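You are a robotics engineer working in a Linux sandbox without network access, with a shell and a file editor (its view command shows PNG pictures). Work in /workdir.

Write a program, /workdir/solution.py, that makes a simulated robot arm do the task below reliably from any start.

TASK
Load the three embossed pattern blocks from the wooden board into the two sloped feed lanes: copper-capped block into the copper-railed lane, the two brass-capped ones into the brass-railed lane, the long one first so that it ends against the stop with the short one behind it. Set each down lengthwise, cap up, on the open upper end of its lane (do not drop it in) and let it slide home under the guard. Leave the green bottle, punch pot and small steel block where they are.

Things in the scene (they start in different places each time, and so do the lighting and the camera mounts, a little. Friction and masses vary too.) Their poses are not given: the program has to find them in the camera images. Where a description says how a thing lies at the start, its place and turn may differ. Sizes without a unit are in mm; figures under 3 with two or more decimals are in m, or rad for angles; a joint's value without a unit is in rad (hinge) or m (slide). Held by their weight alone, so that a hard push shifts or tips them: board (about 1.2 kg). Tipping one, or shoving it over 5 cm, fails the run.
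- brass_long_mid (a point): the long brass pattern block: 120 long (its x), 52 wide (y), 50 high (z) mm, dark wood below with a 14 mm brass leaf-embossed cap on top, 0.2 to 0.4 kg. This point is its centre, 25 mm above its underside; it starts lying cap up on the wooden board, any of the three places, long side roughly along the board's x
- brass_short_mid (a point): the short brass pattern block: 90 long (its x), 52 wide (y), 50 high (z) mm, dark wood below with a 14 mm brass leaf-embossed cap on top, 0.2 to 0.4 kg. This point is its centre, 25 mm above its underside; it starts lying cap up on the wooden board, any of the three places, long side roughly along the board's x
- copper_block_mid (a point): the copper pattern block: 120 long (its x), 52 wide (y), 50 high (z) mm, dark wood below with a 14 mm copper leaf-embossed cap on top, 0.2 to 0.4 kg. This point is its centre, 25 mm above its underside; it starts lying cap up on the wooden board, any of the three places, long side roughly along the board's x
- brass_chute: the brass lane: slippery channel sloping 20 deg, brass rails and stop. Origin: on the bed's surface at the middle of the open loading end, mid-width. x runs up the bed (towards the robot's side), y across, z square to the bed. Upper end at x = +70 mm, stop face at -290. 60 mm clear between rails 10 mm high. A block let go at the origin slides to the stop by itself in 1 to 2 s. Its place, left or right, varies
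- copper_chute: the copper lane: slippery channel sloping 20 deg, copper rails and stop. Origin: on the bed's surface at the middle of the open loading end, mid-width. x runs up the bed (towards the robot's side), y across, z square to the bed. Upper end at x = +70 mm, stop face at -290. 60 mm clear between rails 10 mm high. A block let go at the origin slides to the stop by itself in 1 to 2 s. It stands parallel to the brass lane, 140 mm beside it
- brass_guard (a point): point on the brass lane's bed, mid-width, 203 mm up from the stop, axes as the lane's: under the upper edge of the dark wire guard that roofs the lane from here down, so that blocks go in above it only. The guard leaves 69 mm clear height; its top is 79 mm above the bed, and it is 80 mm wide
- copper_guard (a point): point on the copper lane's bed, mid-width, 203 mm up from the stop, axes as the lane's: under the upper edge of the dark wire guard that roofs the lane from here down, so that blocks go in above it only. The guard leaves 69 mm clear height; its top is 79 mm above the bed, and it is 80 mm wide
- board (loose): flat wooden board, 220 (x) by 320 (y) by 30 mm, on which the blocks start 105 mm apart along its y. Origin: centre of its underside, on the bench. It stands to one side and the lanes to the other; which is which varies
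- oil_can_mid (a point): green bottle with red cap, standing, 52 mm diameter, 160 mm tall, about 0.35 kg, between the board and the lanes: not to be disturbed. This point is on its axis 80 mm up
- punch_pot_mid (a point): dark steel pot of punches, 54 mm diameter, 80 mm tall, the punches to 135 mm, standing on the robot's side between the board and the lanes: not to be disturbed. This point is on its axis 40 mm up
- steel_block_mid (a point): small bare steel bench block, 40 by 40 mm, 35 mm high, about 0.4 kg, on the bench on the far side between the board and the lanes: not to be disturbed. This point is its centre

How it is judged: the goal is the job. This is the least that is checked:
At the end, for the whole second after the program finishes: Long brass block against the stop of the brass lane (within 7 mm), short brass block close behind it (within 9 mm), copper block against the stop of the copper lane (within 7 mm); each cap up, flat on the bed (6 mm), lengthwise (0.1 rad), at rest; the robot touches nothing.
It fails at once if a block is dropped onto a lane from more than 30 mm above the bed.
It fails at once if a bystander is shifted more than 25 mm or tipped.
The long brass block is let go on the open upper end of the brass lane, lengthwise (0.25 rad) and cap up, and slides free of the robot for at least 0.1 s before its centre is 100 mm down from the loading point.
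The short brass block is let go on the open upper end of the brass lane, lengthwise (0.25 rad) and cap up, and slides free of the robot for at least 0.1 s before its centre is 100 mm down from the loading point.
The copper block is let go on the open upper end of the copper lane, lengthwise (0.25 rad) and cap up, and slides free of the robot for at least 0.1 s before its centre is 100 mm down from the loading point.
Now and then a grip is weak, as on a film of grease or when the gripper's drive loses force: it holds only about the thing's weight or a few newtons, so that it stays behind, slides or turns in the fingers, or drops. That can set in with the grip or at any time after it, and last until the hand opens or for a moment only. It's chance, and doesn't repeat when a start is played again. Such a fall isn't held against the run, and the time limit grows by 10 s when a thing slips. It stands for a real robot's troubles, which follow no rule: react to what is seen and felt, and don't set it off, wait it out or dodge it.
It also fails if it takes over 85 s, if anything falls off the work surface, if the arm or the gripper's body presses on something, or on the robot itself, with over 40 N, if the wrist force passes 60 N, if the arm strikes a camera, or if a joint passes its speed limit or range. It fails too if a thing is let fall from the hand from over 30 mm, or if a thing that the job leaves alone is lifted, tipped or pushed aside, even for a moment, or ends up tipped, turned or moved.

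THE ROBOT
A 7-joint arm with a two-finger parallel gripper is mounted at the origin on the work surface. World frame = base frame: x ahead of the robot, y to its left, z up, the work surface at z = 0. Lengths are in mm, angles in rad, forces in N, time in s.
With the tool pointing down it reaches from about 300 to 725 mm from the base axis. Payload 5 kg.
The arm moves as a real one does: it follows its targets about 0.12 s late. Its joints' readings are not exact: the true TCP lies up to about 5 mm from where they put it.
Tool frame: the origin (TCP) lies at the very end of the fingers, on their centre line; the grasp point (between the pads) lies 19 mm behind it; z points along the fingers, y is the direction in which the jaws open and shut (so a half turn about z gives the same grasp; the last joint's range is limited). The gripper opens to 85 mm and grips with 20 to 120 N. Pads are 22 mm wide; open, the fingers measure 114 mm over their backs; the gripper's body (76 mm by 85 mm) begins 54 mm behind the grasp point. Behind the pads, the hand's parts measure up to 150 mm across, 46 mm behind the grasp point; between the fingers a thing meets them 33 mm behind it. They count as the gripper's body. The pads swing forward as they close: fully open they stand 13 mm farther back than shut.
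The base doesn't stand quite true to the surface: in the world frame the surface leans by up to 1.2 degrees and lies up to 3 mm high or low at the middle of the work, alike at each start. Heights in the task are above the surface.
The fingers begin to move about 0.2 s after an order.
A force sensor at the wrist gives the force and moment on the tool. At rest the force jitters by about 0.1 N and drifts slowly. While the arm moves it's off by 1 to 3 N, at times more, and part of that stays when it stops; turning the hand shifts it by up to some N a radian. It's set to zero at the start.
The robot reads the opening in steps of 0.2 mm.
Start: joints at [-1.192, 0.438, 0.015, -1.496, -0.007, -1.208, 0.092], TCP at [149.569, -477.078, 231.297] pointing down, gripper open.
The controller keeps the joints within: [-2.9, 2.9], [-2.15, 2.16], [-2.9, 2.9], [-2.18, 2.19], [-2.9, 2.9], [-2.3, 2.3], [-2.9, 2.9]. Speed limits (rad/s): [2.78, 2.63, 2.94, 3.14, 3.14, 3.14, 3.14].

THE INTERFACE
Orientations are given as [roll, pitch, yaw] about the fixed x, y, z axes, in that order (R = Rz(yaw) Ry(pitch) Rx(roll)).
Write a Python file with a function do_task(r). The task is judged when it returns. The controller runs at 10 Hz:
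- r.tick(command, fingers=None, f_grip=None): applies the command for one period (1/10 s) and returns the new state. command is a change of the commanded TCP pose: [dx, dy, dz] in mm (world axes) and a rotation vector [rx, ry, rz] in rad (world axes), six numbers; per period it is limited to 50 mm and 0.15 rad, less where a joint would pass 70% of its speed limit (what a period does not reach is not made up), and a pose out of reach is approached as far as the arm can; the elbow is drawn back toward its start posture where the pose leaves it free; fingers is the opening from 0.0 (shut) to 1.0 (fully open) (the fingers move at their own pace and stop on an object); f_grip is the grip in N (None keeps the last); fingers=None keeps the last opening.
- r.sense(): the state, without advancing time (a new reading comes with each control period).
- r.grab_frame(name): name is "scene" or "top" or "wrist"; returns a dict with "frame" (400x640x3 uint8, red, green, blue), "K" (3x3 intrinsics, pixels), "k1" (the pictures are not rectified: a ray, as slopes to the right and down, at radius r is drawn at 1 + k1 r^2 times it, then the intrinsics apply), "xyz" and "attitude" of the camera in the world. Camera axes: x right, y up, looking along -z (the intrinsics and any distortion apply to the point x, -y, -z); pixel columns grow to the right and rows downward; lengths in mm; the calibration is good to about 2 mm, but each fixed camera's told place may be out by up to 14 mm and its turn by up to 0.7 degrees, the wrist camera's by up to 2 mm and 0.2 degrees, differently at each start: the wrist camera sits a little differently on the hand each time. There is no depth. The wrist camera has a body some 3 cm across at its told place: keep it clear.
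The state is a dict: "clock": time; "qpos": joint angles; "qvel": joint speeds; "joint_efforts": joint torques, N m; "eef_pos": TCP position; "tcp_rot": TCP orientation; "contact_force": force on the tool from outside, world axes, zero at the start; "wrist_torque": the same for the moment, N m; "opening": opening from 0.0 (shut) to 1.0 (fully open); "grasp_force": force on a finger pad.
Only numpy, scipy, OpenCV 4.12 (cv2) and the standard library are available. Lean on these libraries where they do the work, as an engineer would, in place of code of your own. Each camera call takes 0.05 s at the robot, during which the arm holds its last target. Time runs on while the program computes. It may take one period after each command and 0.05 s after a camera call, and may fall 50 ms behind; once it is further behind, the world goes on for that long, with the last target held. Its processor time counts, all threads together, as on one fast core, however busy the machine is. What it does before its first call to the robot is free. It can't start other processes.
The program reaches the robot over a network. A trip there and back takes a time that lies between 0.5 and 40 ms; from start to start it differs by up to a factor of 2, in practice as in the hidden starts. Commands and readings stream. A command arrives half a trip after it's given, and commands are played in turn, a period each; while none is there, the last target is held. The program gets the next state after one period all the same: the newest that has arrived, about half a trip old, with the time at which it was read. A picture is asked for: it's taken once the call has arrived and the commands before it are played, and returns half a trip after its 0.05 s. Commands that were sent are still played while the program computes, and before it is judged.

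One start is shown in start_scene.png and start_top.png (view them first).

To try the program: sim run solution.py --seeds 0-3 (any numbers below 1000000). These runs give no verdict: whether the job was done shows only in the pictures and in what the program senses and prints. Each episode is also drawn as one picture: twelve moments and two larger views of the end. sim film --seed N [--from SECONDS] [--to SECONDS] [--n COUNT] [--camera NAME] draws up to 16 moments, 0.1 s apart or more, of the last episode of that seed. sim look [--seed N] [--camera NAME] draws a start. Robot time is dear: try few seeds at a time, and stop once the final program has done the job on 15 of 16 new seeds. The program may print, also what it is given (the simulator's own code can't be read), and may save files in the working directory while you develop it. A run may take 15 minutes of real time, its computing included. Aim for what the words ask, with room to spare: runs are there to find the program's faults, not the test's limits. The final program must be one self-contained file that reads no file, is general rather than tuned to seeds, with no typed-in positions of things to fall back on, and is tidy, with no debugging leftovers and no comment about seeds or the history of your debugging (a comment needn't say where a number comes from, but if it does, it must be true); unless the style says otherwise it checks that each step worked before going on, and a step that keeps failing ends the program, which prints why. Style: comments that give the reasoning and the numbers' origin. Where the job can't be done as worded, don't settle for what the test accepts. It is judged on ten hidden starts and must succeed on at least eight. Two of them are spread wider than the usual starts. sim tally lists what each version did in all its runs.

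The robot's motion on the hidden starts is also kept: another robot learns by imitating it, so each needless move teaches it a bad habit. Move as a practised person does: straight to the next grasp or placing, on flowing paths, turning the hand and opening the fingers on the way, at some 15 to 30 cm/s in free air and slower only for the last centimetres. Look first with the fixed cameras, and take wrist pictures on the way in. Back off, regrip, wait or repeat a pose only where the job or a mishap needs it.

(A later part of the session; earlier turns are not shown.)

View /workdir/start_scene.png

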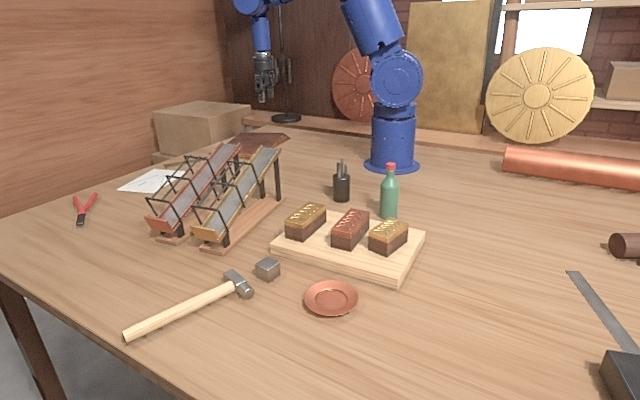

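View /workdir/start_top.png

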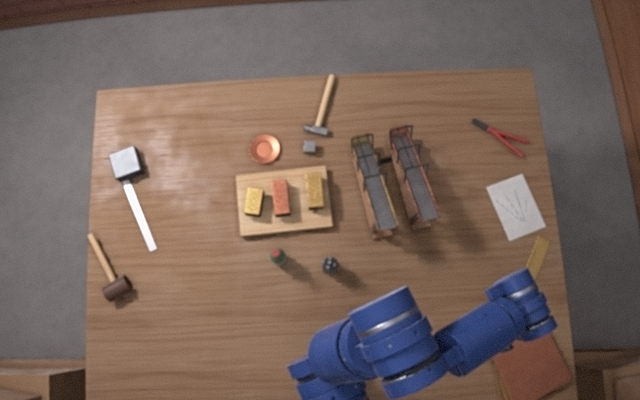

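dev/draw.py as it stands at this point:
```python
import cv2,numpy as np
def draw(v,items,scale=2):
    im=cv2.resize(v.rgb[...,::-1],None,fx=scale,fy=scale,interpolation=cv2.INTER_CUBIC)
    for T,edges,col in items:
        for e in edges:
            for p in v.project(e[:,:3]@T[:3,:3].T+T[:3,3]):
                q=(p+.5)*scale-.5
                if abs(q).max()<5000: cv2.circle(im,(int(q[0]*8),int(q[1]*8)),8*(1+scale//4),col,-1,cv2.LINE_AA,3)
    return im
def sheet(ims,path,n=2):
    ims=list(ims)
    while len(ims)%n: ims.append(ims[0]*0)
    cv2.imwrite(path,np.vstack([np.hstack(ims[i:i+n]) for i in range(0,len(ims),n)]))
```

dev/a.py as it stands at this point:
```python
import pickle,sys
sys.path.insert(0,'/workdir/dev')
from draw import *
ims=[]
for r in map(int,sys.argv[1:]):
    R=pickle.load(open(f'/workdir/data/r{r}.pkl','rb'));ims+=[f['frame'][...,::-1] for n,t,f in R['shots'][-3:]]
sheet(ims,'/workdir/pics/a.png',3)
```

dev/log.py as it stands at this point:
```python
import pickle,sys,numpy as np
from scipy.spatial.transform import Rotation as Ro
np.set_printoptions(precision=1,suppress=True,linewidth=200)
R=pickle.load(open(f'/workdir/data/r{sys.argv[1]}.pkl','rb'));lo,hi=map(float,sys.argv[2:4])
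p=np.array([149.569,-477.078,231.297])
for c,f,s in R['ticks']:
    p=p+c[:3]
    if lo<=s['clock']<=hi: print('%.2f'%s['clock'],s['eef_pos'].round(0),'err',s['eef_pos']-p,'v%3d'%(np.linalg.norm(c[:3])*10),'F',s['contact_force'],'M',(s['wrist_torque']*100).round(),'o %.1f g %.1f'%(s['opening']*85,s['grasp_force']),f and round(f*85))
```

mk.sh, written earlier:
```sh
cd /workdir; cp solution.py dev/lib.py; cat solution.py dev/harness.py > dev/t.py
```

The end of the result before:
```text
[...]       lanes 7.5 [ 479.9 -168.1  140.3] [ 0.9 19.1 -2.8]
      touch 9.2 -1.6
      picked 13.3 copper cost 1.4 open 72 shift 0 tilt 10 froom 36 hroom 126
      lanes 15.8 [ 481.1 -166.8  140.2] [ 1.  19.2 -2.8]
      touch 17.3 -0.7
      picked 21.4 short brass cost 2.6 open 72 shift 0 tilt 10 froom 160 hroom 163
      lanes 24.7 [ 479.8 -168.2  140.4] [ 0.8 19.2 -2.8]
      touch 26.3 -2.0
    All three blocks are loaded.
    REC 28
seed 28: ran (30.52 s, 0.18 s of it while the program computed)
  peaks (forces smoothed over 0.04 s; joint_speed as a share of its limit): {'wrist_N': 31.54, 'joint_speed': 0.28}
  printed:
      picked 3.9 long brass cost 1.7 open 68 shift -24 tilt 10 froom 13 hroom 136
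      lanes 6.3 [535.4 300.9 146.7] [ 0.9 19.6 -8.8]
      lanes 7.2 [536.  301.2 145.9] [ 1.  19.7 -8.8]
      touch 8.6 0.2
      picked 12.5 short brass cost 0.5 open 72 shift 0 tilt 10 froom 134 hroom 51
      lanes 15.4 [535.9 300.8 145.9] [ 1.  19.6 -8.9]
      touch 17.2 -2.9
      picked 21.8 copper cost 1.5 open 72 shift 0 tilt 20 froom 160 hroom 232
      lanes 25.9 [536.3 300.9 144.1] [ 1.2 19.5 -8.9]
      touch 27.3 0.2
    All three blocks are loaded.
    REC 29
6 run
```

```bash
cd /workdir; cat > dev/a.py <<'E'
import pickle,sys,time
sys.path.insert(0,'/workdir/dev')
from lib import *
import lib
from draw import *
ims=[];last={}
f0=lib.fit_edges
def fe(*a):
    last['o']=f0(*a);last['e']=a[2];return last['o']
lib.fit_edges=fe
for r in map(int,sys.argv[1:]):
    R=pickle.load(open(f'/workdir/data/r{r}.pkl','rb'));done=set()
    for k,j,name,T,sc,m,n,free in R['dbg']:
        if k not in('lanes','held') or not sc or j in done or j==5: continue
        done.add(j)
        f=R['shots'][j][2];v=View(f);v.free=free;v.rgb=f['frame'].copy();v.rgb[free==0]//=2
        if k=='lanes': fit_lanes(v,T,5)
        else:
            s=R['ticks'][0][2];mount=inv(pose(s['eef_pos'],*s['tcp_rot']))@View(R['shots'][1][2]).T;fit_held(v,v.T@inv(mount),T,name)
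        U,m,n=last['o'];print(r,j,m.astype(int),n.astype(int))
        ims.append(draw(v,[(U,last['e'],(0,255,0))],2)[:620,:1000])
sheet(ims[:8],'/workdir/pics/a.png',2)
E
python3 dev/a.py 27 25; python3 dev/log.py 27 8.9 9.9;python3 dev/log.py 27 17 18.1;python3 dev/log.py 26 8.4 9.4
```

View /workdir/pics/a.png

```text
27 6 [30  0  1  9  0 16  0  0 20  0  0] [31  0 11 11  0 19  9  8 23  6  6]
27 12 [ 0  7  0 31  2 16  3  0 15  5  4] [12 12  0 32  2 23  4  4 22  5  6]
27 13 [ 0  1  0 27  0 15  2  0 12  3  0] [11 11  0 30  0 23  2  2 13  4  0]
27 14 [ 1  3  0 28  0 14  2  0  9  4  0] [11 11  0 29  0 23  2  2 10  4  0]
25 11 [ 2  4  0 30  1 18  2  3 16  3  4] [12 12  0 33  1 23  3  3 20  5  6]
25 12 [ 0  6  0 28  0 18  0  0 12  2  0] [11 11  0 30  0 23  2  2 13  4  0]
25 17 [ 8 10  0 17] [22 22  0 22]
8.90 [513. 213. 165.] err [ 0.  -0.   1.4] v  8 F [-0.1  0.3 -3.4] M [  0. -24.  -2.] o 51.1 g 46.8 0.0
9.00 [513. 213. 164.] err [0.  0.  1.1] v  6 F [ 0.2  0.5 -3.4] M [  0. -23.  -1.] o 51.1 g 46.8 0.0
9.10 [513. 213. 163.] err [0. 0. 1.] v  6 F [-0.4  0.3 -3.5] M [  1. -23.  -1.] o 51.1 g 46.8 0.0
9.20 [513. 213. 162.] err [0. 0. 1.] v  6 F [-0.2  0.6 -3.5] M [  0. -22.  -2.] o 51.1 g 46.8 0.0
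9.30 [513. 213. 161.] err [0. 0. 1.] v  6 F [-0.3  0.3 -3.7] M [  1. -22.  -2.] o 51.1 g 46.7 0.0
9.40 [513. 213. 161.] err [0.1 0.  1. ] v  6 F [1.  0.5 4.8] M [-11.  -9.   0.] o 51.1 g 47.8 0.0
9.50 [514. 213. 161.] err [ 0.4 -0.3 -1.3] v 20 F [4.1 2.3 9.3] M [ 12. -34.  -1.] o 51.1 g 48.4 0.0
9.60 [514. 213. 161.] err [ 0.3 -0.4 -1.2] v  0 F [6.3 1.5 9. ] M [ -8. -75.   9.] o 51.1 g 48.2 72
9.70 [513. 213. 161.] err [ 0.2 -0.4 -1.2] v  0 F [ 7.2  2.  10.8] M [ -6. -83.   9.] o 51.1 g 48.5 72
9.80 [513. 213. 160.] err [-0.4 -0.1 -1.3] v  0 F [-0.5  0.4 -0.5] M [  2. -12.  -2.] o 61.8 g 0.0 72
9.90 [513. 213. 161.] err [-0.6 -0.  -5.2] v 39 F [-0.3  0.4  0.1] M [  0. -12.  -1.] o 71.9 g 0.0 72
17.08 [526.  74. 169.] err [0.1 0.7 3. ] v 16 F [-0.1  0.5 -2.9] M [  0. -25.  -1.] o 51.3 g 42.3 0.0
17.18 [526.  74. 166.] err [-0.1  0.9  2.5] v 16 F [-0.   0.1 -2.9] M [  1. -25.  -2.] o 51.3 g 42.3 0.0
17.28 [526.  75. 164.] err [0.1 1.  2.2] v 16 F [ 0.   0.1 -3.3] M [  1. -27.  -1.] o 51.3 g 42.3 0.0
17.38 [526.  75. 163.] err [0.1 1.2 1.7] v 12 F [ 0.3  0.4 -3. ] M [  1. -26.  -1.] o 51.3 g 42.3 0.0
17.48 [526.  75. 161.] err [0.1 1.  1.2] v  8 F [-0.3  0.4 -3.1] M [  3. -26.  -2.] o 51.3 g 42.3 0.0
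17.58 [526.  73. 161.] err [ 0.6 -0.1  1.1] v  6 F [0.9 0.9 2.3] M [ 34. -67.  -5.] o 51.3 g 42.8 0.0
17.68 [526.  73. 160.] err [ 0.8 -0.8 -1.2] v 20 F [2.3 1.5 3.8] M [ 47. -94.  -7.] o 51.3 g 42.9 0.0
17.78 [526.  73. 160.] err [ 0.9 -0.9 -1.2] v  0 F [2.5 1.5 3.8] M [ 43. -93.  -7.] o 51.3 g 42.9 72
17.88 [526.  73. 160.] err [ 0.9 -0.9 -1.2] v  0 F [2.4 1.6 3.7] M [ 45. -93.  -7.] o 51.3 g 42.9 72
17.98 [526.  73. 160.] err [ 0.8 -0.9 -1.2] v  0 F [-0.6  0.3 -0.2] M [  0. -13.  -2.] o 61.8 g 0.0 72
18.08 [526.  73. 160.] err [ 0.8 -0.9 -5.3] v 40 F [-0.4  0.4 -0.1] M [  1. -13.  -2.] o 71.9 g 0.0 72
8.47 [512. 311. 171.] err [0.8 0.4 5.3] v 16 F [ 1.4  0.4 -3. ] M [ -4. -19.   1.] o 51.3 g 42.6 0.0
8.57 [512. 311. 171.] err [1.  0.4 6.2] v 16 F [ 1.3 -0.2 -2.9] M [ -4. -18.   0.] o 51.3 g 42.6 0.0
8.67 [512. 311. 168.] err [0.8 0.4 5.4] v 16 F [ 1.4  0.1 -2.5] M [ -4. -19.   0.] o 51.3 g 42.7 0.0
8.77 [512. 311. 165.] err [0.3 0.1 3.5] v 15 F [ 1.   0.4 -3.1] M [ -3. -20.   0.] o 51.3 g 42.7 0.0
8.87 [511. 310. 162.] err [ 0.1 -0.   1.7] v  8 F [3.8 0.1 2. ] M [ -9. -15.   2.] o 51.3 g 43.3 0.0
8.97 [512. 310. 161.] err [ 0.7 -0.5 -1.4] v 25 F [ 7.4  0.6 16.5] M [-18. -10.   7.] o 51.3 g 44.6 0.0
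9.07 [512. 310. 161.] err [ 0.7 -0.9 -1.4] v  0 F [ 8.7 -0.5 13. ] M [-31. -50.  11.] o 51.3 g 44.2 72
9.17 [512. 309. 161.] err [ 0.6 -0.9 -1.4] v  0 F [ 9.5 -0.3 14.7] M [-28. -54.  10.] o 51.3 g 44.5 72
9.27 [511. 310. 161.] err [-0.3 -0.3 -1.5] v  0 F [ 0.8 -0.  -0.5] M [-2. -9.  0.] o 60.6 g 0.0 72
9.37 [511. 310. 161.] err [-0.6  0.1 -5.4] v 39 F [1.1 0.3 0.1] M [ -2. -11.  -0.] o 71.9 g 0.0 72
```

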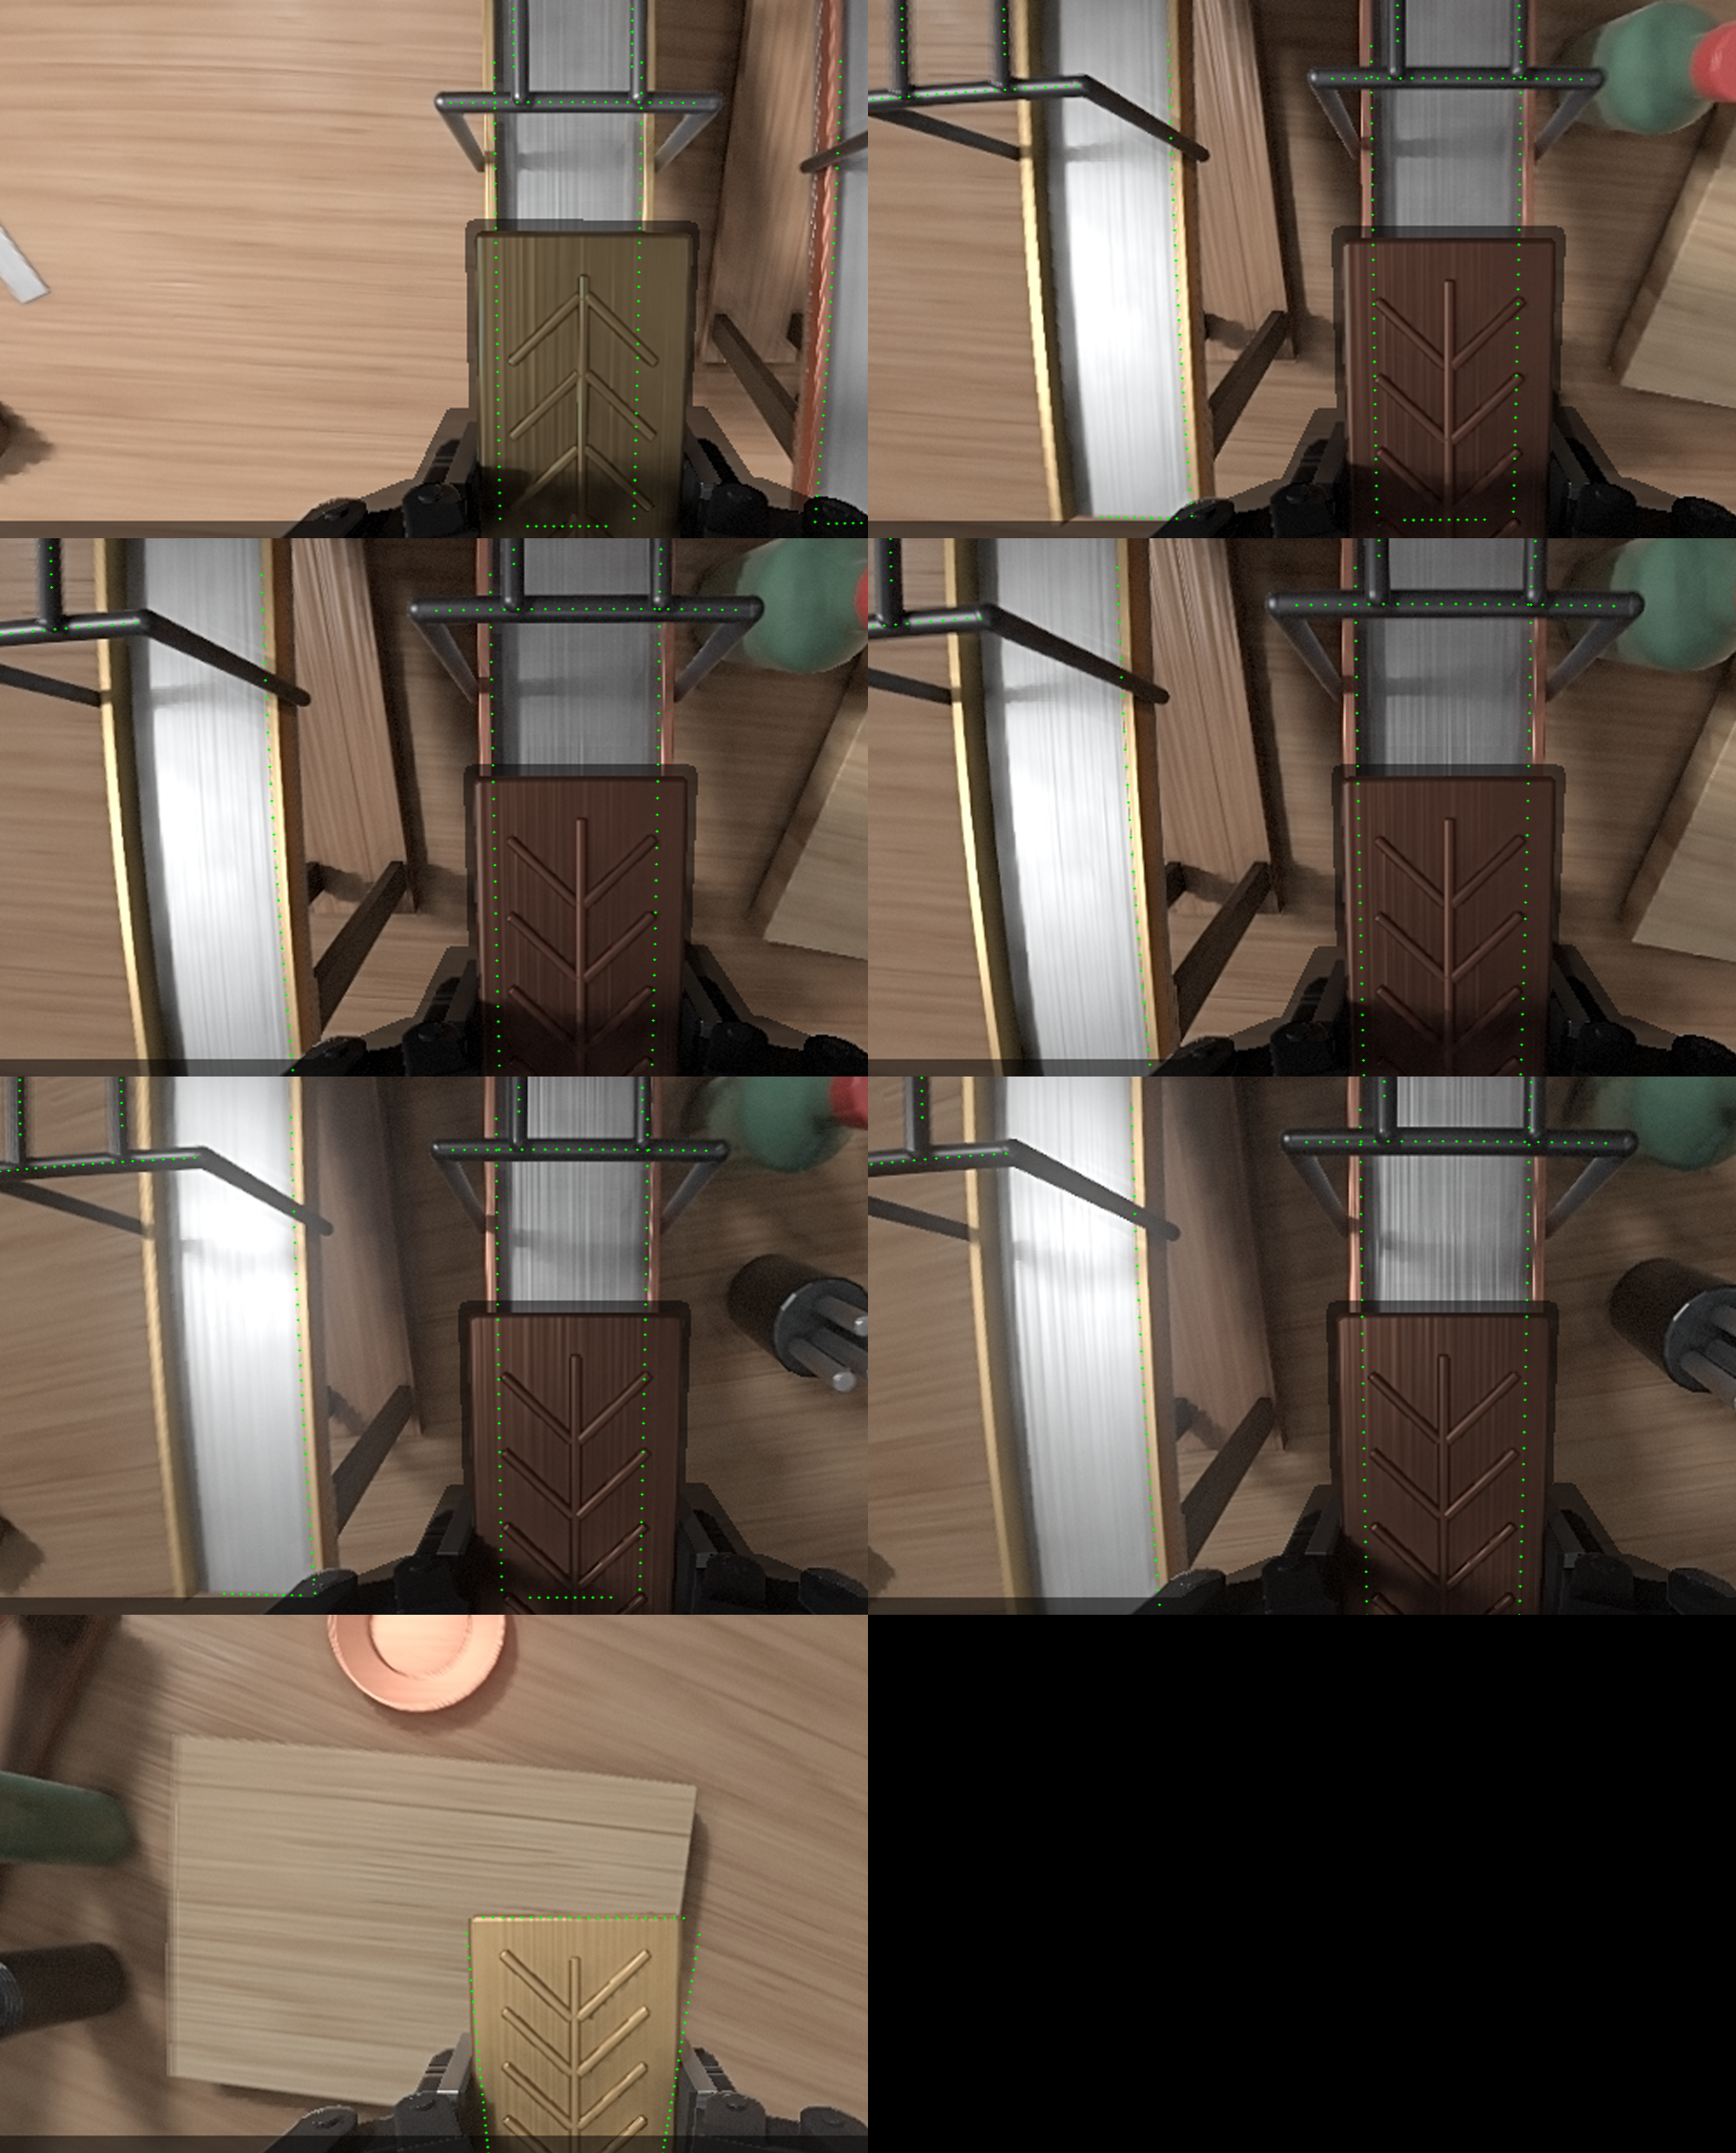

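```bash
cd /workdir && cat -n solution.py | sed -n 1,520p
```

```bash
cd /workdir && cat -n solution.py | sed -n 520,1100p
```

```bash
cd /workdir && cat dev/harness.py dev/mk.sh dev/a.py dev/log.py dev/show.py; sim tally
```

```text
     1	"""Loads the three pattern blocks from the board into their sloped feed lanes.
     2	
     3	The top camera gives the layout to about 3 cm. Wrist pictures taken on the way in refine each block
     4	and the lanes by fitting their known edges. The held block and its lane are measured with the same
     5	camera, so most of the camera's and the joints' errors cancel in the 4 mm of play on either side of
     6	the block; the last millimetres of height are found by touch.
     7	
     8	Poses are 4x4 matrices; lengths are in mm. The frames are:
     9	  block  middle of the underside, x lengthwise, z towards the cap
    10	  lane   the task's loading point, but with x running DOWN the bed
    11	  pair   a lane frame midway between the two lanes
    12	  hand   the tool frame; the wrist camera sits on its +x side
    13	"""
    14	from collections import Counter
    15	from dataclasses import dataclass
    16	from itertools import product
    17	
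    18	import cv2
    19	import numpy as np
    20	from numpy.linalg import inv, norm
    21	from scipy.spatial.transform import Rotation
    22	
    23	cv2.setNumThreads(1)  # all threads' time is charged, so more of them gain nothing
    24	
    25	# Sizes given in the task.
    26	BLOCKS = {"long brass": ("brass", 120.0), "short brass": ("brass", 90.0), "copper": ("copper", 120.0)}
    27	BLOCK_W, BLOCK_H, BOARD_H = 52.0, 50.0, 30.0
    28	SLOPE = np.radians(20)
    29	LANE_PITCH, LANE_HALF, RAIL_H = 140.0, 30.0, 10.0
    30	LANE_TOP_X, GUARD_X, STOP_X, GUARD_H = -70.0, 87.0, 290.0, 79.0
    31	BOTTLE_H, POT_H, PUNCHES_H = 160.0, 80.0, 135.0
    32	FULL_OPEN, FINGER_T, PAD_BACK = 85.0, 14.5, 19.0  # a finger is (114 - 85) / 2 thick
    33	DT = 0.1
    34	
    35	# Sizes measured in wrist pictures: the loading point's height over the bench, and the axes and radii
    36	# of the guard's first cross bar and of its two long wires.
    37	LANE_H = 145.0
    38	BAR_X, BAR_Z, BAR_R = 90.0, 72.0, 2.7
    39	WIRE_Y, WIRE_Z, WIRE_R = 16.0, 76.0, 2.3
    40	
    41	# The part of the bench that is searched: all that the arm can reach in front of it, and a little more.
    42	WORK_MID, WORK_HALF = (560.0, 0.0), (340.0, 620.0)
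    43	
    44	# Fitted to joint readings: the shoulder's place and the distance from the wrist joint to the TCP.
    45	# Shoulder to wrist spans 360 (elbow at its limit) to 761 (arm straight); REACH keeps 50 off both ends.
    46	SHOULDER, WRIST_TO_TCP, REACH = np.array([0.0, 0.0, 331.0]), 359.0, (410.0, 710.0)
    47	
    48	SPEED, ACCEL, TURN_RATE = 280.0, 500.0, 1.0  # mm/s, mm/s^2, rad/s; the joints stay under half their limits
    49	# The guard's top is 45 above the loading point and a tilted block's low corner 38 below the TCP.
    50	# That leaves about 20 to spare over the guards, and 50 over the bottle.
    51	CRUISE_Z = LANE_H + 105.0
    52	HOVER = 14.0  # free motion ends with the block just above the rails
    53	# The pads swing forward as they close and press the block onto the board, so they close with the least
    54	# force. It is doubled as the block comes up.
    55	SOFT_N, FIRM_N = 20.0, 40.0
    56	WIDE = BLOCK_W + 20  # opening with 10 to spare on each side of a block
    57	# TCP height over the block's underside. DEEP clears the rails by 9; SHALLOW is for a block lying on the
    58	# bench, where the open fingers (which stand 9 farther back) may have to clear the board's edge.
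    59	DEEP, SHALLOW = 19.0, 27.0
    60	TRIES = 4  # per block
    61	
    62	
    63	class Failed(Exception):
    64	    """The job cannot be finished."""
    65	
    66	
    67	class Mishap(Exception):
    68	    """The named block is not where it should be and has to be looked for."""
    69	
    70	    def __init__(self, name, why):
    71	        super().__init__(f"{name} block: {why}")
    72	        self.name = name
    73	
    74	
    75	class WeakGrip(Exception):
    76	    """The block is still in the fingers but they hold it badly."""
    77	
    78	
    79	# ---------------------------------------------------------------- geometry
    80	
    81	def pose(xyz=(0, 0, 0), roll=0.0, pitch=0.0, yaw=0.0):
    82	    T = np.eye(4)
    83	    T[:3, :3] = Rotation.from_euler("xyz", (roll, pitch, yaw)).as_matrix()
    84	    T[:3, 3] = xyz
    85	    return T
    86	
    87	
    88	def twist(d):
    89	    """The pose change d = (shift, rotation vector) as a matrix."""
    90	    T = np.eye(4)
    91	    T[:3, :3] = cv2.Rodrigues(np.asarray(d[3:], float))[0]
    92	    T[:3, 3] = d[:3]
    93	    return T
    94	
    95	
    96	def lifted(T, dz):
    97	    return pose((0, 0, dz)) @ T
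    98	
    99	
   100	def apply(T, points):
   101	    return np.asarray(points, float) @ T[:3, :3].T + T[:3, 3]
   102	
   103	
   104	def rotation(T):
   105	    return Rotation.from_matrix(T[:3, :3])
   106	
   107	
   108	def turn_between(a, b):
   109	    """Rotation vector, in world axes, from pose a to pose b."""
   110	    return (rotation(b) * rotation(a).inv()).as_rotvec()
   111	
   112	
   113	def heading(T):
   114	    return np.arctan2(T[1, 0], T[0, 0])
   115	
   116	
   117	def apart(a, b):
   118	    """Distance between two poses as seen from above."""
   119	    return norm(a[:2, 3] - b[:2, 3])
   120	
   121	
   122	def grid(xs, ys, zs):
   123	    return np.stack(np.meshgrid(xs, ys, zs, indexing="ij"), -1).reshape(-1, 3).astype(float)
   124	
   125	
   126	def smooth(u):
   127	    u = np.clip(u, 0, 1)
   128	    return u * u * (3 - 2 * u)
   129	
   130	
   131	def length_of(name):
   132	    return BLOCKS[name][1]
   133	
   134	
   135	def corners(name):
   136	    x = length_of(name) / 2
   137	    return grid([-x, x], [-BLOCK_W / 2, BLOCK_W / 2], [0, BLOCK_H])
   138	
   139	
   140	# ---------------------------------------------------------------- pictures
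   141	
   142	# Brightness, red - green and green - blue. Wood and metal differ less in colour than in brightness,
   143	# so colour is weighted up.
   144	CONTRAST = np.float32([[0.3, 0.6, 0.1], [2.5, -2.5, 0], [0, 2.5, -2.5]])
   145	
   146	
   147	class View:
   148	    """A calibrated picture, scaled to a median brightness of 1, with a mask of the pixels to use."""
   149	
   150	    def __init__(self, shot):
   151	        frame = shot["frame"]
   152	        self.K, self.k1 = np.array(shot["K"], float), shot["k1"]
   153	        self.T = pose(shot["xyz"], *shot["attitude"]) @ pose(roll=np.pi)  # z ahead, y down
   154	        self.image = cv2.GaussianBlur(frame.astype(np.float32), (3, 3), 0.6)
   155	        self.image /= np.median(frame[:250:5, ::5, 1]) + 1.0  # lower rows show the robot
   156	        self.free = np.ones(frame.shape[:2], np.uint8)
   157	
   158	    def project(self, points):
   159	        c = (points - self.T[:3, 3]) @ self.T[:3, :3]
   160	        # Clipped just outside the picture, or the distortion would fold far rays back into it.
   161	        u = np.clip(c[..., :2] / np.maximum(c[..., 2:], 1.0), -1.3, 1.3)
   162	        u *= 1 + self.k1 * (u[..., :1] ** 2 + u[..., 1:] ** 2)
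   163	        return u * self.K[0, 0] + self.K[:2, 2]
   164	
   165	    def sample(self, uv):
   166	        return cv2.remap(self.image, uv.astype(np.float32), None, cv2.INTER_LINEAR,
   167	                         borderMode=cv2.BORDER_REPLICATE)
   168	
   169	    def sees(self, uv):
   170	        return cv2.remap(self.free, uv.astype(np.float32), None, cv2.INTER_NEAREST) > 0
   171	
   172	    def hide(self, points, margin):
   173	        """Masks the convex body with these corners, and `margin` pixels around it."""
   174	        hull = cv2.convexHull(self.project(points).astype(np.int32))
   175	        cv2.fillConvexPoly(self.free, hull, 0)
   176	        cv2.polylines(self.free, [hull], True, 0, 2 * margin)
   177	
   178	    def hide_hand(self, hand, opening):
   179	        """Masks pads, linkages and palm; their outlines were matched to wrist pictures."""
   180	        for side in (-1, 1):
   181	            pad = grid([-11, 11], side * (opening / 2 + np.array([1, 12])), [-5, -45])
   182	            links = np.r_[grid([-11, 11], side * (opening / 2 + np.array([1, 14])), [-45]),
   183	                          grid([-6, 6], [side * (opening / 2 + 30)], [-50]),
   184	                          grid([-8, 8], [side * 16, side * 70], [-85])]
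   185	            self.hide(apply(hand, pad), 2)
   186	            self.hide(apply(hand, links), 2)
   187	        self.free[328:] = 0
   188	
   189	    def raster(self, T, half, step):
   190	        """Pixels of a raster on T's x-y plane reaching `half` = (x, y) each way, and the raster's xs and ys."""
   191	        # Projecting every fourth point and interpolating is much faster and as good.
   192	        xs, ys = (np.arange(-n, n + 1) * 4 * step for n in (int(h / step / 4) + 1 for h in half))
   193	        uv = self.project(apply(T, grid(xs, ys, [0]))).reshape(len(xs), len(ys), 2)
   194	        uv = cv2.resize(uv.astype(np.float32), None, fx=4, fy=4)[2:-2, 2:-2]
   195	        return uv, *((np.arange(n) - (n - 1) / 2) * step for n in uv.shape[:2])
   196	
   197	
   198	def hues(rgb):
   199	    """Redness log(R/G) and yellowness log(G/B), which shadows hardly change.
   200	
   201	    Copper is redder than the bench and brass yellower, each by about 0.2. The sum of the two is about
   202	    0.43 on the bench and 0 on the grey beds.
   203	    """
   204	    log = np.log(rgb + 0.03)
   205	    return log[..., 0] - log[..., 1], log[..., 1] - log[..., 2]
   206	
   207	
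   208	def metal_likeness(rgb, metal, wood):
   209	    """0 for the colour of wood, rising to 1 for that of the metal."""
   210	    k = ("copper", "brass").index(metal)
   211	    return np.clip((hues(rgb)[k] - wood[k] - 0.02) / 0.12, 0, 1)
   212	
   213	
   214	def slope(tones, axis):
   215	    """Size of the change in brightness and colour along the rows (axis 0) or the columns (axis 1)."""
   216	    change = cv2.Sobel(tones, -1, axis, 1 - axis, scale=0.25)
   217	    return np.sqrt(cv2.transform(change * change, np.ones((1, 3))))
   218	
   219	
   220	def box_mean(image, rows, cols):
   221	    return cv2.blur(image, (2 * int(cols / 2) + 1, 2 * int(rows / 2) + 1))
   222	
   223	
   224	def stands_out(image, rows, cols, band):
   225	    """Mean inside a rectangle less the mean in a band around it."""
   226	    inner, outer = box_mean(image, rows, cols), box_mean(image, rows + 2 * band, cols + 2 * band)
   227	    return (inner - outer) / (1 - rows * cols / ((rows + 2 * band) * (cols + 2 * band)))
   228	
   229	
   230	def peak(score, T, xs, ys):
   231	    """The best score on a raster, and T moved to its place."""
   232	    i, j = np.unravel_index(score.argmax(), score.shape)
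   233	    return float(score[i, j]), T @ twist((xs[i], ys[j], 0, 0, 0, 0))
   234	
   235	
   236	def best_of(scored):
   237	    return max(scored, key=lambda item: item[0])
   238	
   239	
   240	# ---------------------------------------------------------------- fitting models to pictures
   241	
   242	def segment(a, b, outward, spacing, colour=(0, 0, 0), radius=0.0):
   243	    """Samples of a model edge, a row each: place, direction, outward direction, colour and radius.
   244	
   245	    `colour` weights the RGB step expected going outward; all zero accepts any step. With a radius the
   246	    segment is the axis of a rod, and the step is expected on both its flanks.
   247	    """
   248	    a, b = np.array(a, float), np.array(b, float)
   249	    length = norm(b - a)
   250	    points = np.linspace(a, b, int(length / spacing) + 1)
   251	    return np.hstack([points, np.tile([*(b - a) / length, *outward, *colour, radius], (len(points), 1))])
   252	
   253	
   254	def cap_edges(name):
   255	    """The cap's two sides, its rear and its front end, taken on its chamfer of about 1 mm."""
   256	    x, y, z = length_of(name) / 2 - 0.3, BLOCK_W / 2 - 0.3, BLOCK_H - 0.7
   257	    return ([segment((4 - x, s * y, z), (x - 4, s * y, z), (0, s, 0), 3) for s in (-1, 1)]
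   258	            + [segment((s * x, 4 - y, z), (s * x, y - 4, z), (s, 0, 0), 2) for s in (-1, 1)])
   259	
   260	
   261	def bed_edges(view, pair, down_to, steepest=np.inf):
   262	    """The borders of the grey beds against the rails and, at the upper ends, against the bench.
   263	
   264	    Where a rail's inner face shows, the light decides at what height on it the colour changes. Such
   265	    a rail is left out if the line of sight meets that face at a slope of more than `steepest`.
   266	    """
   267	    eye = apply(inv(pair), view.T[:3, 3])
   268	    warmer = (2, 0, -2)  # a difference, not a ratio: colour is blurred, and ratios shift edges into shadow
   269	    edges = []
   270	    for mid in (-LANE_PITCH / 2, LANE_PITCH / 2):
   271	        for side in (-1, 1):
   272	            y = mid + side * LANE_HALF
   273	            face = side * (y - eye[1]) / eye[2]
   274	            z = RAIL_H if face < 0 else RAIL_H / 2
   275	            if face < steepest:
   276	                edges.append(segment((LANE_TOP_X + 6, y, z), (down_to, y, z), (0, side, 0), 6, warmer))
   277	        edges.append(segment((LANE_TOP_X, mid - 18, 0), (LANE_TOP_X, mid + 18, 0), (-1, 0, 0), 4, warmer))
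   278	    return edges
   279	
   280	
   281	def guard_edges(with_wires):
   282	    """The dark rods of the guards; they stay in view when the held block hides the bed."""
   283	    brighter = CONTRAST[0]
   284	    edges = []
   285	    for mid in (-LANE_PITCH / 2, LANE_PITCH / 2):
   286	        edges.append(segment((BAR_X, mid - 34, BAR_Z), (BAR_X, mid + 34, BAR_Z), (1, 0, 0), 3, brighter, BAR_R))
   287	        for y in (mid - WIRE_Y, mid + WIRE_Y) if with_wires else ():
   288	            edges.append(segment((BAR_X + 8, y, WIRE_Z), (BAR_X + 75, y, WIRE_Z), (0, 1, 0), 3, brighter, WIRE_R))
   289	    return edges
   290	
   291	
   292	def locate_edges(view, T, model, window):
   293	    """Looks for each model sample up to `window` pixels to either side of where pose T puts it.
   294	
   295	    Returns the samples' pixels, their outward normals, the offsets found along these, and which
   296	    samples were visible and which were found.
   297	    """
   298	    points, tangent, outward, colour, radius = np.hsplit(model, [3, 6, 9, 12])
   299	    uv = view.project(apply(T, points))
   300	    along, out = (view.project(apply(T, points + v)) - uv for v in (tangent, outward))
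   301	    along /= norm(along, axis=1, keepdims=True) + 1e-9
   302	    normal = along[:, ::-1] * (1, -1)
   303	    normal *= np.sign((normal * out).sum(1, keepdims=True))
   304	    steps = np.arange(-window - 1, window + 2)
   305	
   306	    def change(offset):
   307	        lines = uv[:, None] + normal[:, None] * (np.arange(-window - 2, window + 3) + offset)[..., None]
   308	        profile = sum(view.sample(lines + k * along[:, None]) for k in (-1, 1)) / 2
   309	        return profile[:, 2:] - profile[:, :-2]
   310	
   311	    if colour.any():
   312	        half = radius * view.K[0, 0] / np.maximum(apply(inv(view.T) @ T, points)[:, 2:], 1)
   313	        rising, falling = ((change(s * half) * s * colour[:, None]).sum(2) for s in (1, -1))
   314	        # A rod needs both its flanks: a highlight down its middle looks like one of them.
   315	        strength = np.where(radius > 0, np.minimum(rising, falling) + 0.1 * (rising + falling), rising)
   316	    else:
   317	        strength = norm(change(0) @ CONTRAST.T, axis=2)
   318	    seen = view.sees(uv[:, None] + normal[:, None] * steps[:, None])
   319	    visible = seen[:, window - 1:window + 4].all(1)
   320	    best = 1 + (strength * seen * np.exp(-0.5 * (steps / window) ** 2))[:, 1:-1].argmax(1)
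   321	    lo, mid, hi = (strength[np.arange(len(best)), best + k] for k in (-1, 0, 1))
   322	    found = visible & (mid > 0.08) & (mid >= lo) & (mid >= hi)
   323	    offset = steps[best] + 0.5 * (hi - lo) / np.maximum(2 * mid - lo - hi, 1e-6)  # vertex of a parabola
   324	    return uv, normal, offset, visible, found
   325	
   326	
   327	def fit_edges(view, T, edges, sigma, windows):
   328	    """Adjusts pose T, trusted to `sigma` (shift and turn in its own axes), in ever narrower windows.
   329	
   330	    Returns the pose and, for each edge, how many samples lie within 1.5 pixels and how many were visible.
   331	    """
   332	    model = np.concatenate(edges)
   333	    which = np.repeat(np.arange(len(edges)), [len(e) for e in edges])
   334	    sigma, d = np.array(sigma, float), np.zeros(6)
   335	    for window in windows:
   336	        uv, normal, offset, visible, found = locate_edges(view, T @ twist(d), model, window)
   337	        if found.sum() < 12:
   338	            return T, np.zeros(len(edges)), np.bincount(which, visible)
   339	        uv, normal, offset, points = uv[found], normal[found], offset[found], model[found, :3]
   340	        J = 100 * np.transpose([((view.project(apply(T @ twist(d + e), points)) - uv) * normal).sum(1)
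   341	                                for e in np.diag(sigma) / 100])
   342	        # Cauchy weights of shrinking width shed the false matches step by step. A sample counts a
   343	        # quarter because its neighbours share its error.
   344	        move = np.zeros(6)
   345	        for width in np.geomspace(window, max(0.7, window / 8), 10):
   346	            weight = 0.25 / (width ** 2 + (J @ move - offset) ** 2)
   347	            move = np.linalg.solve(J.T * weight @ J + np.eye(6), J.T @ (weight * offset) - d / sigma)
   348	        d = d + move * sigma
   349	    matched = np.bincount(which[found], np.abs(J @ move - offset) < 1.5, len(edges))
   350	    return T @ twist(d), matched, np.bincount(which, visible)
   351	
   352	
   353	def scan_for_cap(view, name, around, reach, yaws, step, wood):
   354	    """Tries the block at each yaw and each place within `reach` of pose `around`; returns (score, pose).
   355	
   356	    Colour and outline each give up to 1, so a cap that glares white is still found by its outline.
   357	    """
   358	    metal, length = BLOCKS[name]
   359	    a, b = length / step, BLOCK_W / step
   360	    found = []
   361	    for yaw in yaws:
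   362	        T = around @ pose((0, 0, BLOCK_H), yaw=yaw)
   363	        uv, xs, ys = view.raster(T, (reach + length / 2 + 12, reach + BLOCK_W / 2 + 12), step)
   364	        rgb, seen = view.sample(uv), view.sees(uv)
   365	        tones = cv2.transform(rgb, CONTRAST)
   366	        sides = []
   367	        for axis, offset, window in ((0, a / 2, (1, 0.9 * b)), (1, b / 2, (0.9 * a, 1))):
   368	            edge = box_mean(np.tanh(slope(tones, axis) / 0.3) * seen, *window)
   369	            sides += [np.roll(edge, s * round(offset), axis) for s in (-1, 1)]
   370	        score = (stands_out(metal_likeness(rgb, metal, wood) * seen, a, b, 10 / step)
   371	                 + (sum(sides) / 4 + np.minimum.reduce(sides)) / 2)
   372	        score[np.hypot(xs[:, None], ys) > reach] = -1
   373	        found.append(peak(score, T, xs, ys))
   374	    score, cap = best_of(found)
   375	    return score, cap @ pose((0, 0, -BLOCK_H))
   376	
   377	
   378	def fit_lanes(view, pair, slack):
   379	    """Refines `pair`, which may be `slack` mm off, in a wrist picture. None if the fit is poor."""
   380	    sigma = (slack, slack, slack / 2, slack / 1000, slack / 1000, slack / 400)
   381	    # The wires lie too close to each other and to the rails to be told apart in the wide windows.
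   382	    pair, _, _ = fit_edges(view, pair, bed_edges(view, pair, 130) + guard_edges(False), sigma, (2 * slack, slack, 6))
   383	    pair, matched, visible = fit_edges(view, pair, bed_edges(view, pair, 130, 0.25) + guard_edges(True), sigma, (8, 4, 2))
   384	    # In sharp pictures right fits were seen to match over 75 % of the samples and wrong ones under 70 %.
   385	    return pair if matched.sum() > max(40, 0.72 * visible.sum()) else None
   386	
   387	
   388	def search_held(view, hand, held, name):
   389	    """Tries every slide and pitch that the jaws leave free; returns the block's best pose in the hand."""
   390	    tones = cv2.transform(view.image, CONTRAST)
   391	    down, sideways = slope(tones, 0), slope(tones, 1)
   392	    # Only level and upright edges count, which leaves out the leaf's slanting veins.
   393	    level, upright = (np.tanh(cv2.dilate(np.maximum(e, 0), np.ones((3, 3))) / 0.3) * view.free
   394	                      for e in (down - sideways, sideways - down))
   395	    right, left, _, front = (e[:, :3] for e in cap_edges(name))
   396	    parts = ((right[-24::2], upright), (left[-24::2], upright), (front[::2], level))
   397	    pivot = apply(inv(held), (0, 0, -PAD_BACK))
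   398	    slides = grid(np.arange(-30, 31, 1.5), [0], np.arange(-27, 7, 3))
   399	    found = []
   400	    for pitch in np.radians(np.arange(-40, 41, 4)):
   401	        turn = twist((*pivot, 0, pitch, 0)) @ pose(-pivot)
   402	        support = 1.0
   403	        for points, strength in parts:
   404	            uv = view.project(apply(hand @ held, apply(turn, points) + slides[:, None]))
   405	            support = support * cv2.remap(strength, uv.astype(np.float32), None, cv2.INTER_LINEAR).mean(1)
   406	        score = np.cbrt(support) - 0.1 * abs(pitch) - 0.002 * norm(slides, axis=1)  # small moves are likelier
   407	        found.append((score.max(), held @ pose(slides[score.argmax()]) @ turn))
   408	    return best_of(found)[1]
   409	
   410	
   411	def fit_held(view, hand, held, name):
   412	    """The block's pose in the hand, where it was last at `held`. None if it cannot be made out."""
   413	    view.free[300:] = 0  # from here down the knuckles cover the cap's sides
   414	
   415	    def refine(start):
   416	        block, matched, visible = fit_edges(view, hand @ start, cap_edges(name), (3, 2, 2, 0.002, 0.02, 0.01), (4, 2))
   417	        good = matched[:2].sum() > 0.45 * visible[:2].sum() and matched[3] > 0.4 * visible[3]
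   418	        return inv(hand) @ block if good else None
   419	
   420	    found = refine(held)
   421	    return refine(search_held(view, hand, held, name)) if found is None else found
   422	
   423	
   424	def bare_run(view, lane):
   425	    """How far down the lane its bed is seen to be bare, and whether a block is what ends the run.
   426	
   427	    A block's end face can mirror the grey bed, so the run may read up to 35 too long.
   428	    """
   429	    xs = np.arange(LANE_TOP_X + 6, STOP_X - 40, 2.0)  # the last stretch mirrors the stop
   430	    uv = view.project(apply(lane, grid(xs, [-10, -5, 0, 5, 10], [0]))).reshape(len(xs), -1, 2)
   431	    seen = view.sees(uv).all(1)
   432	    covered = seen & (np.median(sum(hues(view.sample(uv))), axis=1) > 0.27)
   433	    starts = np.flatnonzero(np.convolve(covered, np.ones(5), "valid") == 5)
   434	    return (xs[starts[0]], True) if len(starts) else (xs[seen].max(initial=LANE_TOP_X), False)
   435	
   436	
   437	# ---------------------------------------------------------------- the survey with the top camera
   438	
   439	def wood_hues(top):
   440	    """The bench's colour in today's light."""
   441	    uv, _, _ = top.raster(pose((*WORK_MID, 0)), WORK_HALF, 12)
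   442	    return [float(np.median(h)) for h in hues(top.sample(uv))]
   443	
   444	
   445	def find_lanes(top, wood):
   446	    """Finds the two grey strips, 140 apart; returns the pair's pose."""
   447	    step, middle, bare = 8.0, 90.0, 300.0  # the grey part of a bed is 300 long, its middle 90 down the lane
   448	    found = []
   449	    for yaw in np.arange(-0.7, 0.71, 0.1):
   450	        T = pose((*WORK_MID, LANE_H - middle * np.sin(SLOPE)), yaw=yaw)
   451	        uv, xs, ys = top.raster(T, (WORK_HALF[0] + bare / 2, WORK_HALF[1]), step)
   452	        grey = np.clip((sum(wood) - sum(hues(top.sample(uv)))) / 0.35, 0, 1)
   453	        bed = stands_out(grey, bare / step, 2 * LANE_HALF / step, 24 / step)
   454	        shift = round(LANE_PITCH / 2 / step)
   455	        found.append(peak(np.minimum(np.roll(bed, shift, 1), np.roll(bed, -shift, 1)), T, xs, ys))
   456	    score, pair = best_of(found)
   457	    if score < 0.35:  # the lanes score about 0.75
   458	        raise Failed("the top camera does not show the lanes")
   459	    pair = pair @ pose(pitch=SLOPE) @ pose((-middle, 0, 0))
   460	    pair, _, _ = fit_edges(top, pair, bed_edges(top, pair, 220), (40, 20, 1, 0.003, 0.003, 0.1), (12, 6, 3))
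   461	    # The fit slides along the sloping bed: move it along the line of sight back to its height.
   462	    sight = pair[:3, 3] - top.T[:3, 3]
   463	    return pose(pair[:3, 3] + sight * (LANE_H - pair[2, 3]) / sight[2], 0, SLOPE, heading(pair))
   464	
   465	
   466	def find_copper_side(top, pair):
   467	    """+1 if the copper lane is the left one, else -1, by the colours of the rails and the stops."""
   468	    metal = np.r_[grid(np.arange(LANE_TOP_X + 10, STOP_X - 10, 8), [-LANE_HALF - 2, LANE_HALF + 2], [RAIL_H]),
   469	                  grid(np.arange(STOP_X - 16, STOP_X + 5, 4), np.arange(-26, 27, 4), [RAIL_H])]
   470	    left, right = (np.subtract(*hues(top.sample(top.project(apply(pair, metal + (0, y, 0)))[None]))).mean()
   471	                   for y in (LANE_PITCH / 2, -LANE_PITCH / 2))
   472	    if abs(left - right) < 0.02:  # they differ by 0.1 to 0.2
   473	        raise Failed("the copper lane cannot be told from the brass lane")
   474	    return np.sign(left - right)
   475	
   476	
   477	def find_blocks(top, wood):
   478	    """Finds the three blocks on the board; returns their poses by name."""
   479	    step = 4.0
   480	    T = pose((*WORK_MID, BOARD_H + BLOCK_H))
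   481	    uv, xs, ys = top.raster(T, WORK_HALF, step)
   482	    points = apply(T, grid(xs, ys, [0])).reshape(len(xs), len(ys), 3)
   483	    blocks = {}
   484	    for metal in ("copper", "brass"):
   485	        # Patches of the metal's colour are the candidates; the outline then tells caps from the dish.
   486	        blobs = stands_out(metal_likeness(top.sample(uv), metal, wood), 44 / step, 44 / step, 40 / step)
   487	        spots = []
   488	        for _ in range(5):
   489	            spot = peak(blobs, T, xs, ys)[1]
   490	            blobs[norm(points - spot[:3, 3], axis=2) < 70] = 0
   491	            spots.append(lifted(spot, -BLOCK_H))
   492	        names = [n for n in BLOCKS if BLOCKS[n][0] == metal]
   493	        options = [[scan_for_cap(top, n, spot, 44, np.arange(-1.5, 1.6, 0.2), step, wood) for spot in spots]
   494	                   for n in names]
   495	        # Long and short brass are chosen together, so that they cannot both claim the same cap.
   496	        distinct = [c for c in product(*options) if len(c) == 1 or apart(c[0][1], c[1][1]) > BLOCK_W]
   497	        for name, (score, block) in zip(names, max(distinct, key=lambda c: sum(score for score, _ in c))):
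   498	            if score < 0.55:  # caps score 0.9 to 1.7
   499	                raise Failed(f"the top camera does not show the {name} block")
   500	            blocks[name] = fit_edges(top, block, cap_edges(name), (4, 4, 0.1, 1e-3, 1e-3, 0.1), (2, 2))[0]
   501	    return blocks
   502	
   503	
   504	def find_posts(top, wood, pair):
   505	    """The two tall bystanders, as upright cylinders in rows of (x, y, radius, height)."""
   506	    step, half = 4.0, (WORK_HALF[0], 300)  # they stand between board and lanes, near the bench's middle
   507	    T = pose((*WORK_MID, BOTTLE_H))
   508	    uv, xs, ys = top.raster(T, half, step)
   509	    _, bottle = peak(stands_out(hues(top.sample(uv))[0], 5, 5, 3), T, xs, ys)  # its small red cap
   510	
   511	    T = pose((*WORK_MID, POT_H))
   512	    uv, xs, ys = top.raster(T, half, step)
   513	    rgb = top.sample(uv)
   514	    red, yellow = hues(rgb)
   515	    dark = np.clip(2 * (1 - rgb[..., 0] / np.median(rgb[..., 0])), 0, 1)
   516	    grey = np.clip((sum(wood) - red - yellow) / 0.3, 0, 1) * (yellow > -0.25)  # and not the blue robot
   517	    x, y, _ = apply(inv(pair) @ T, grid(xs, ys, [0])).T
   518	    off_lanes = ((np.abs(y) > 125) | (x < LANE_TOP_X - 20)).reshape(grey.shape)
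   519	    _, pot = peak(stands_out(dark * grey, 11, 11, 6) * off_lanes, T, xs, ys)
   520	    # The bottle narrows to its neck about 125 up.
```

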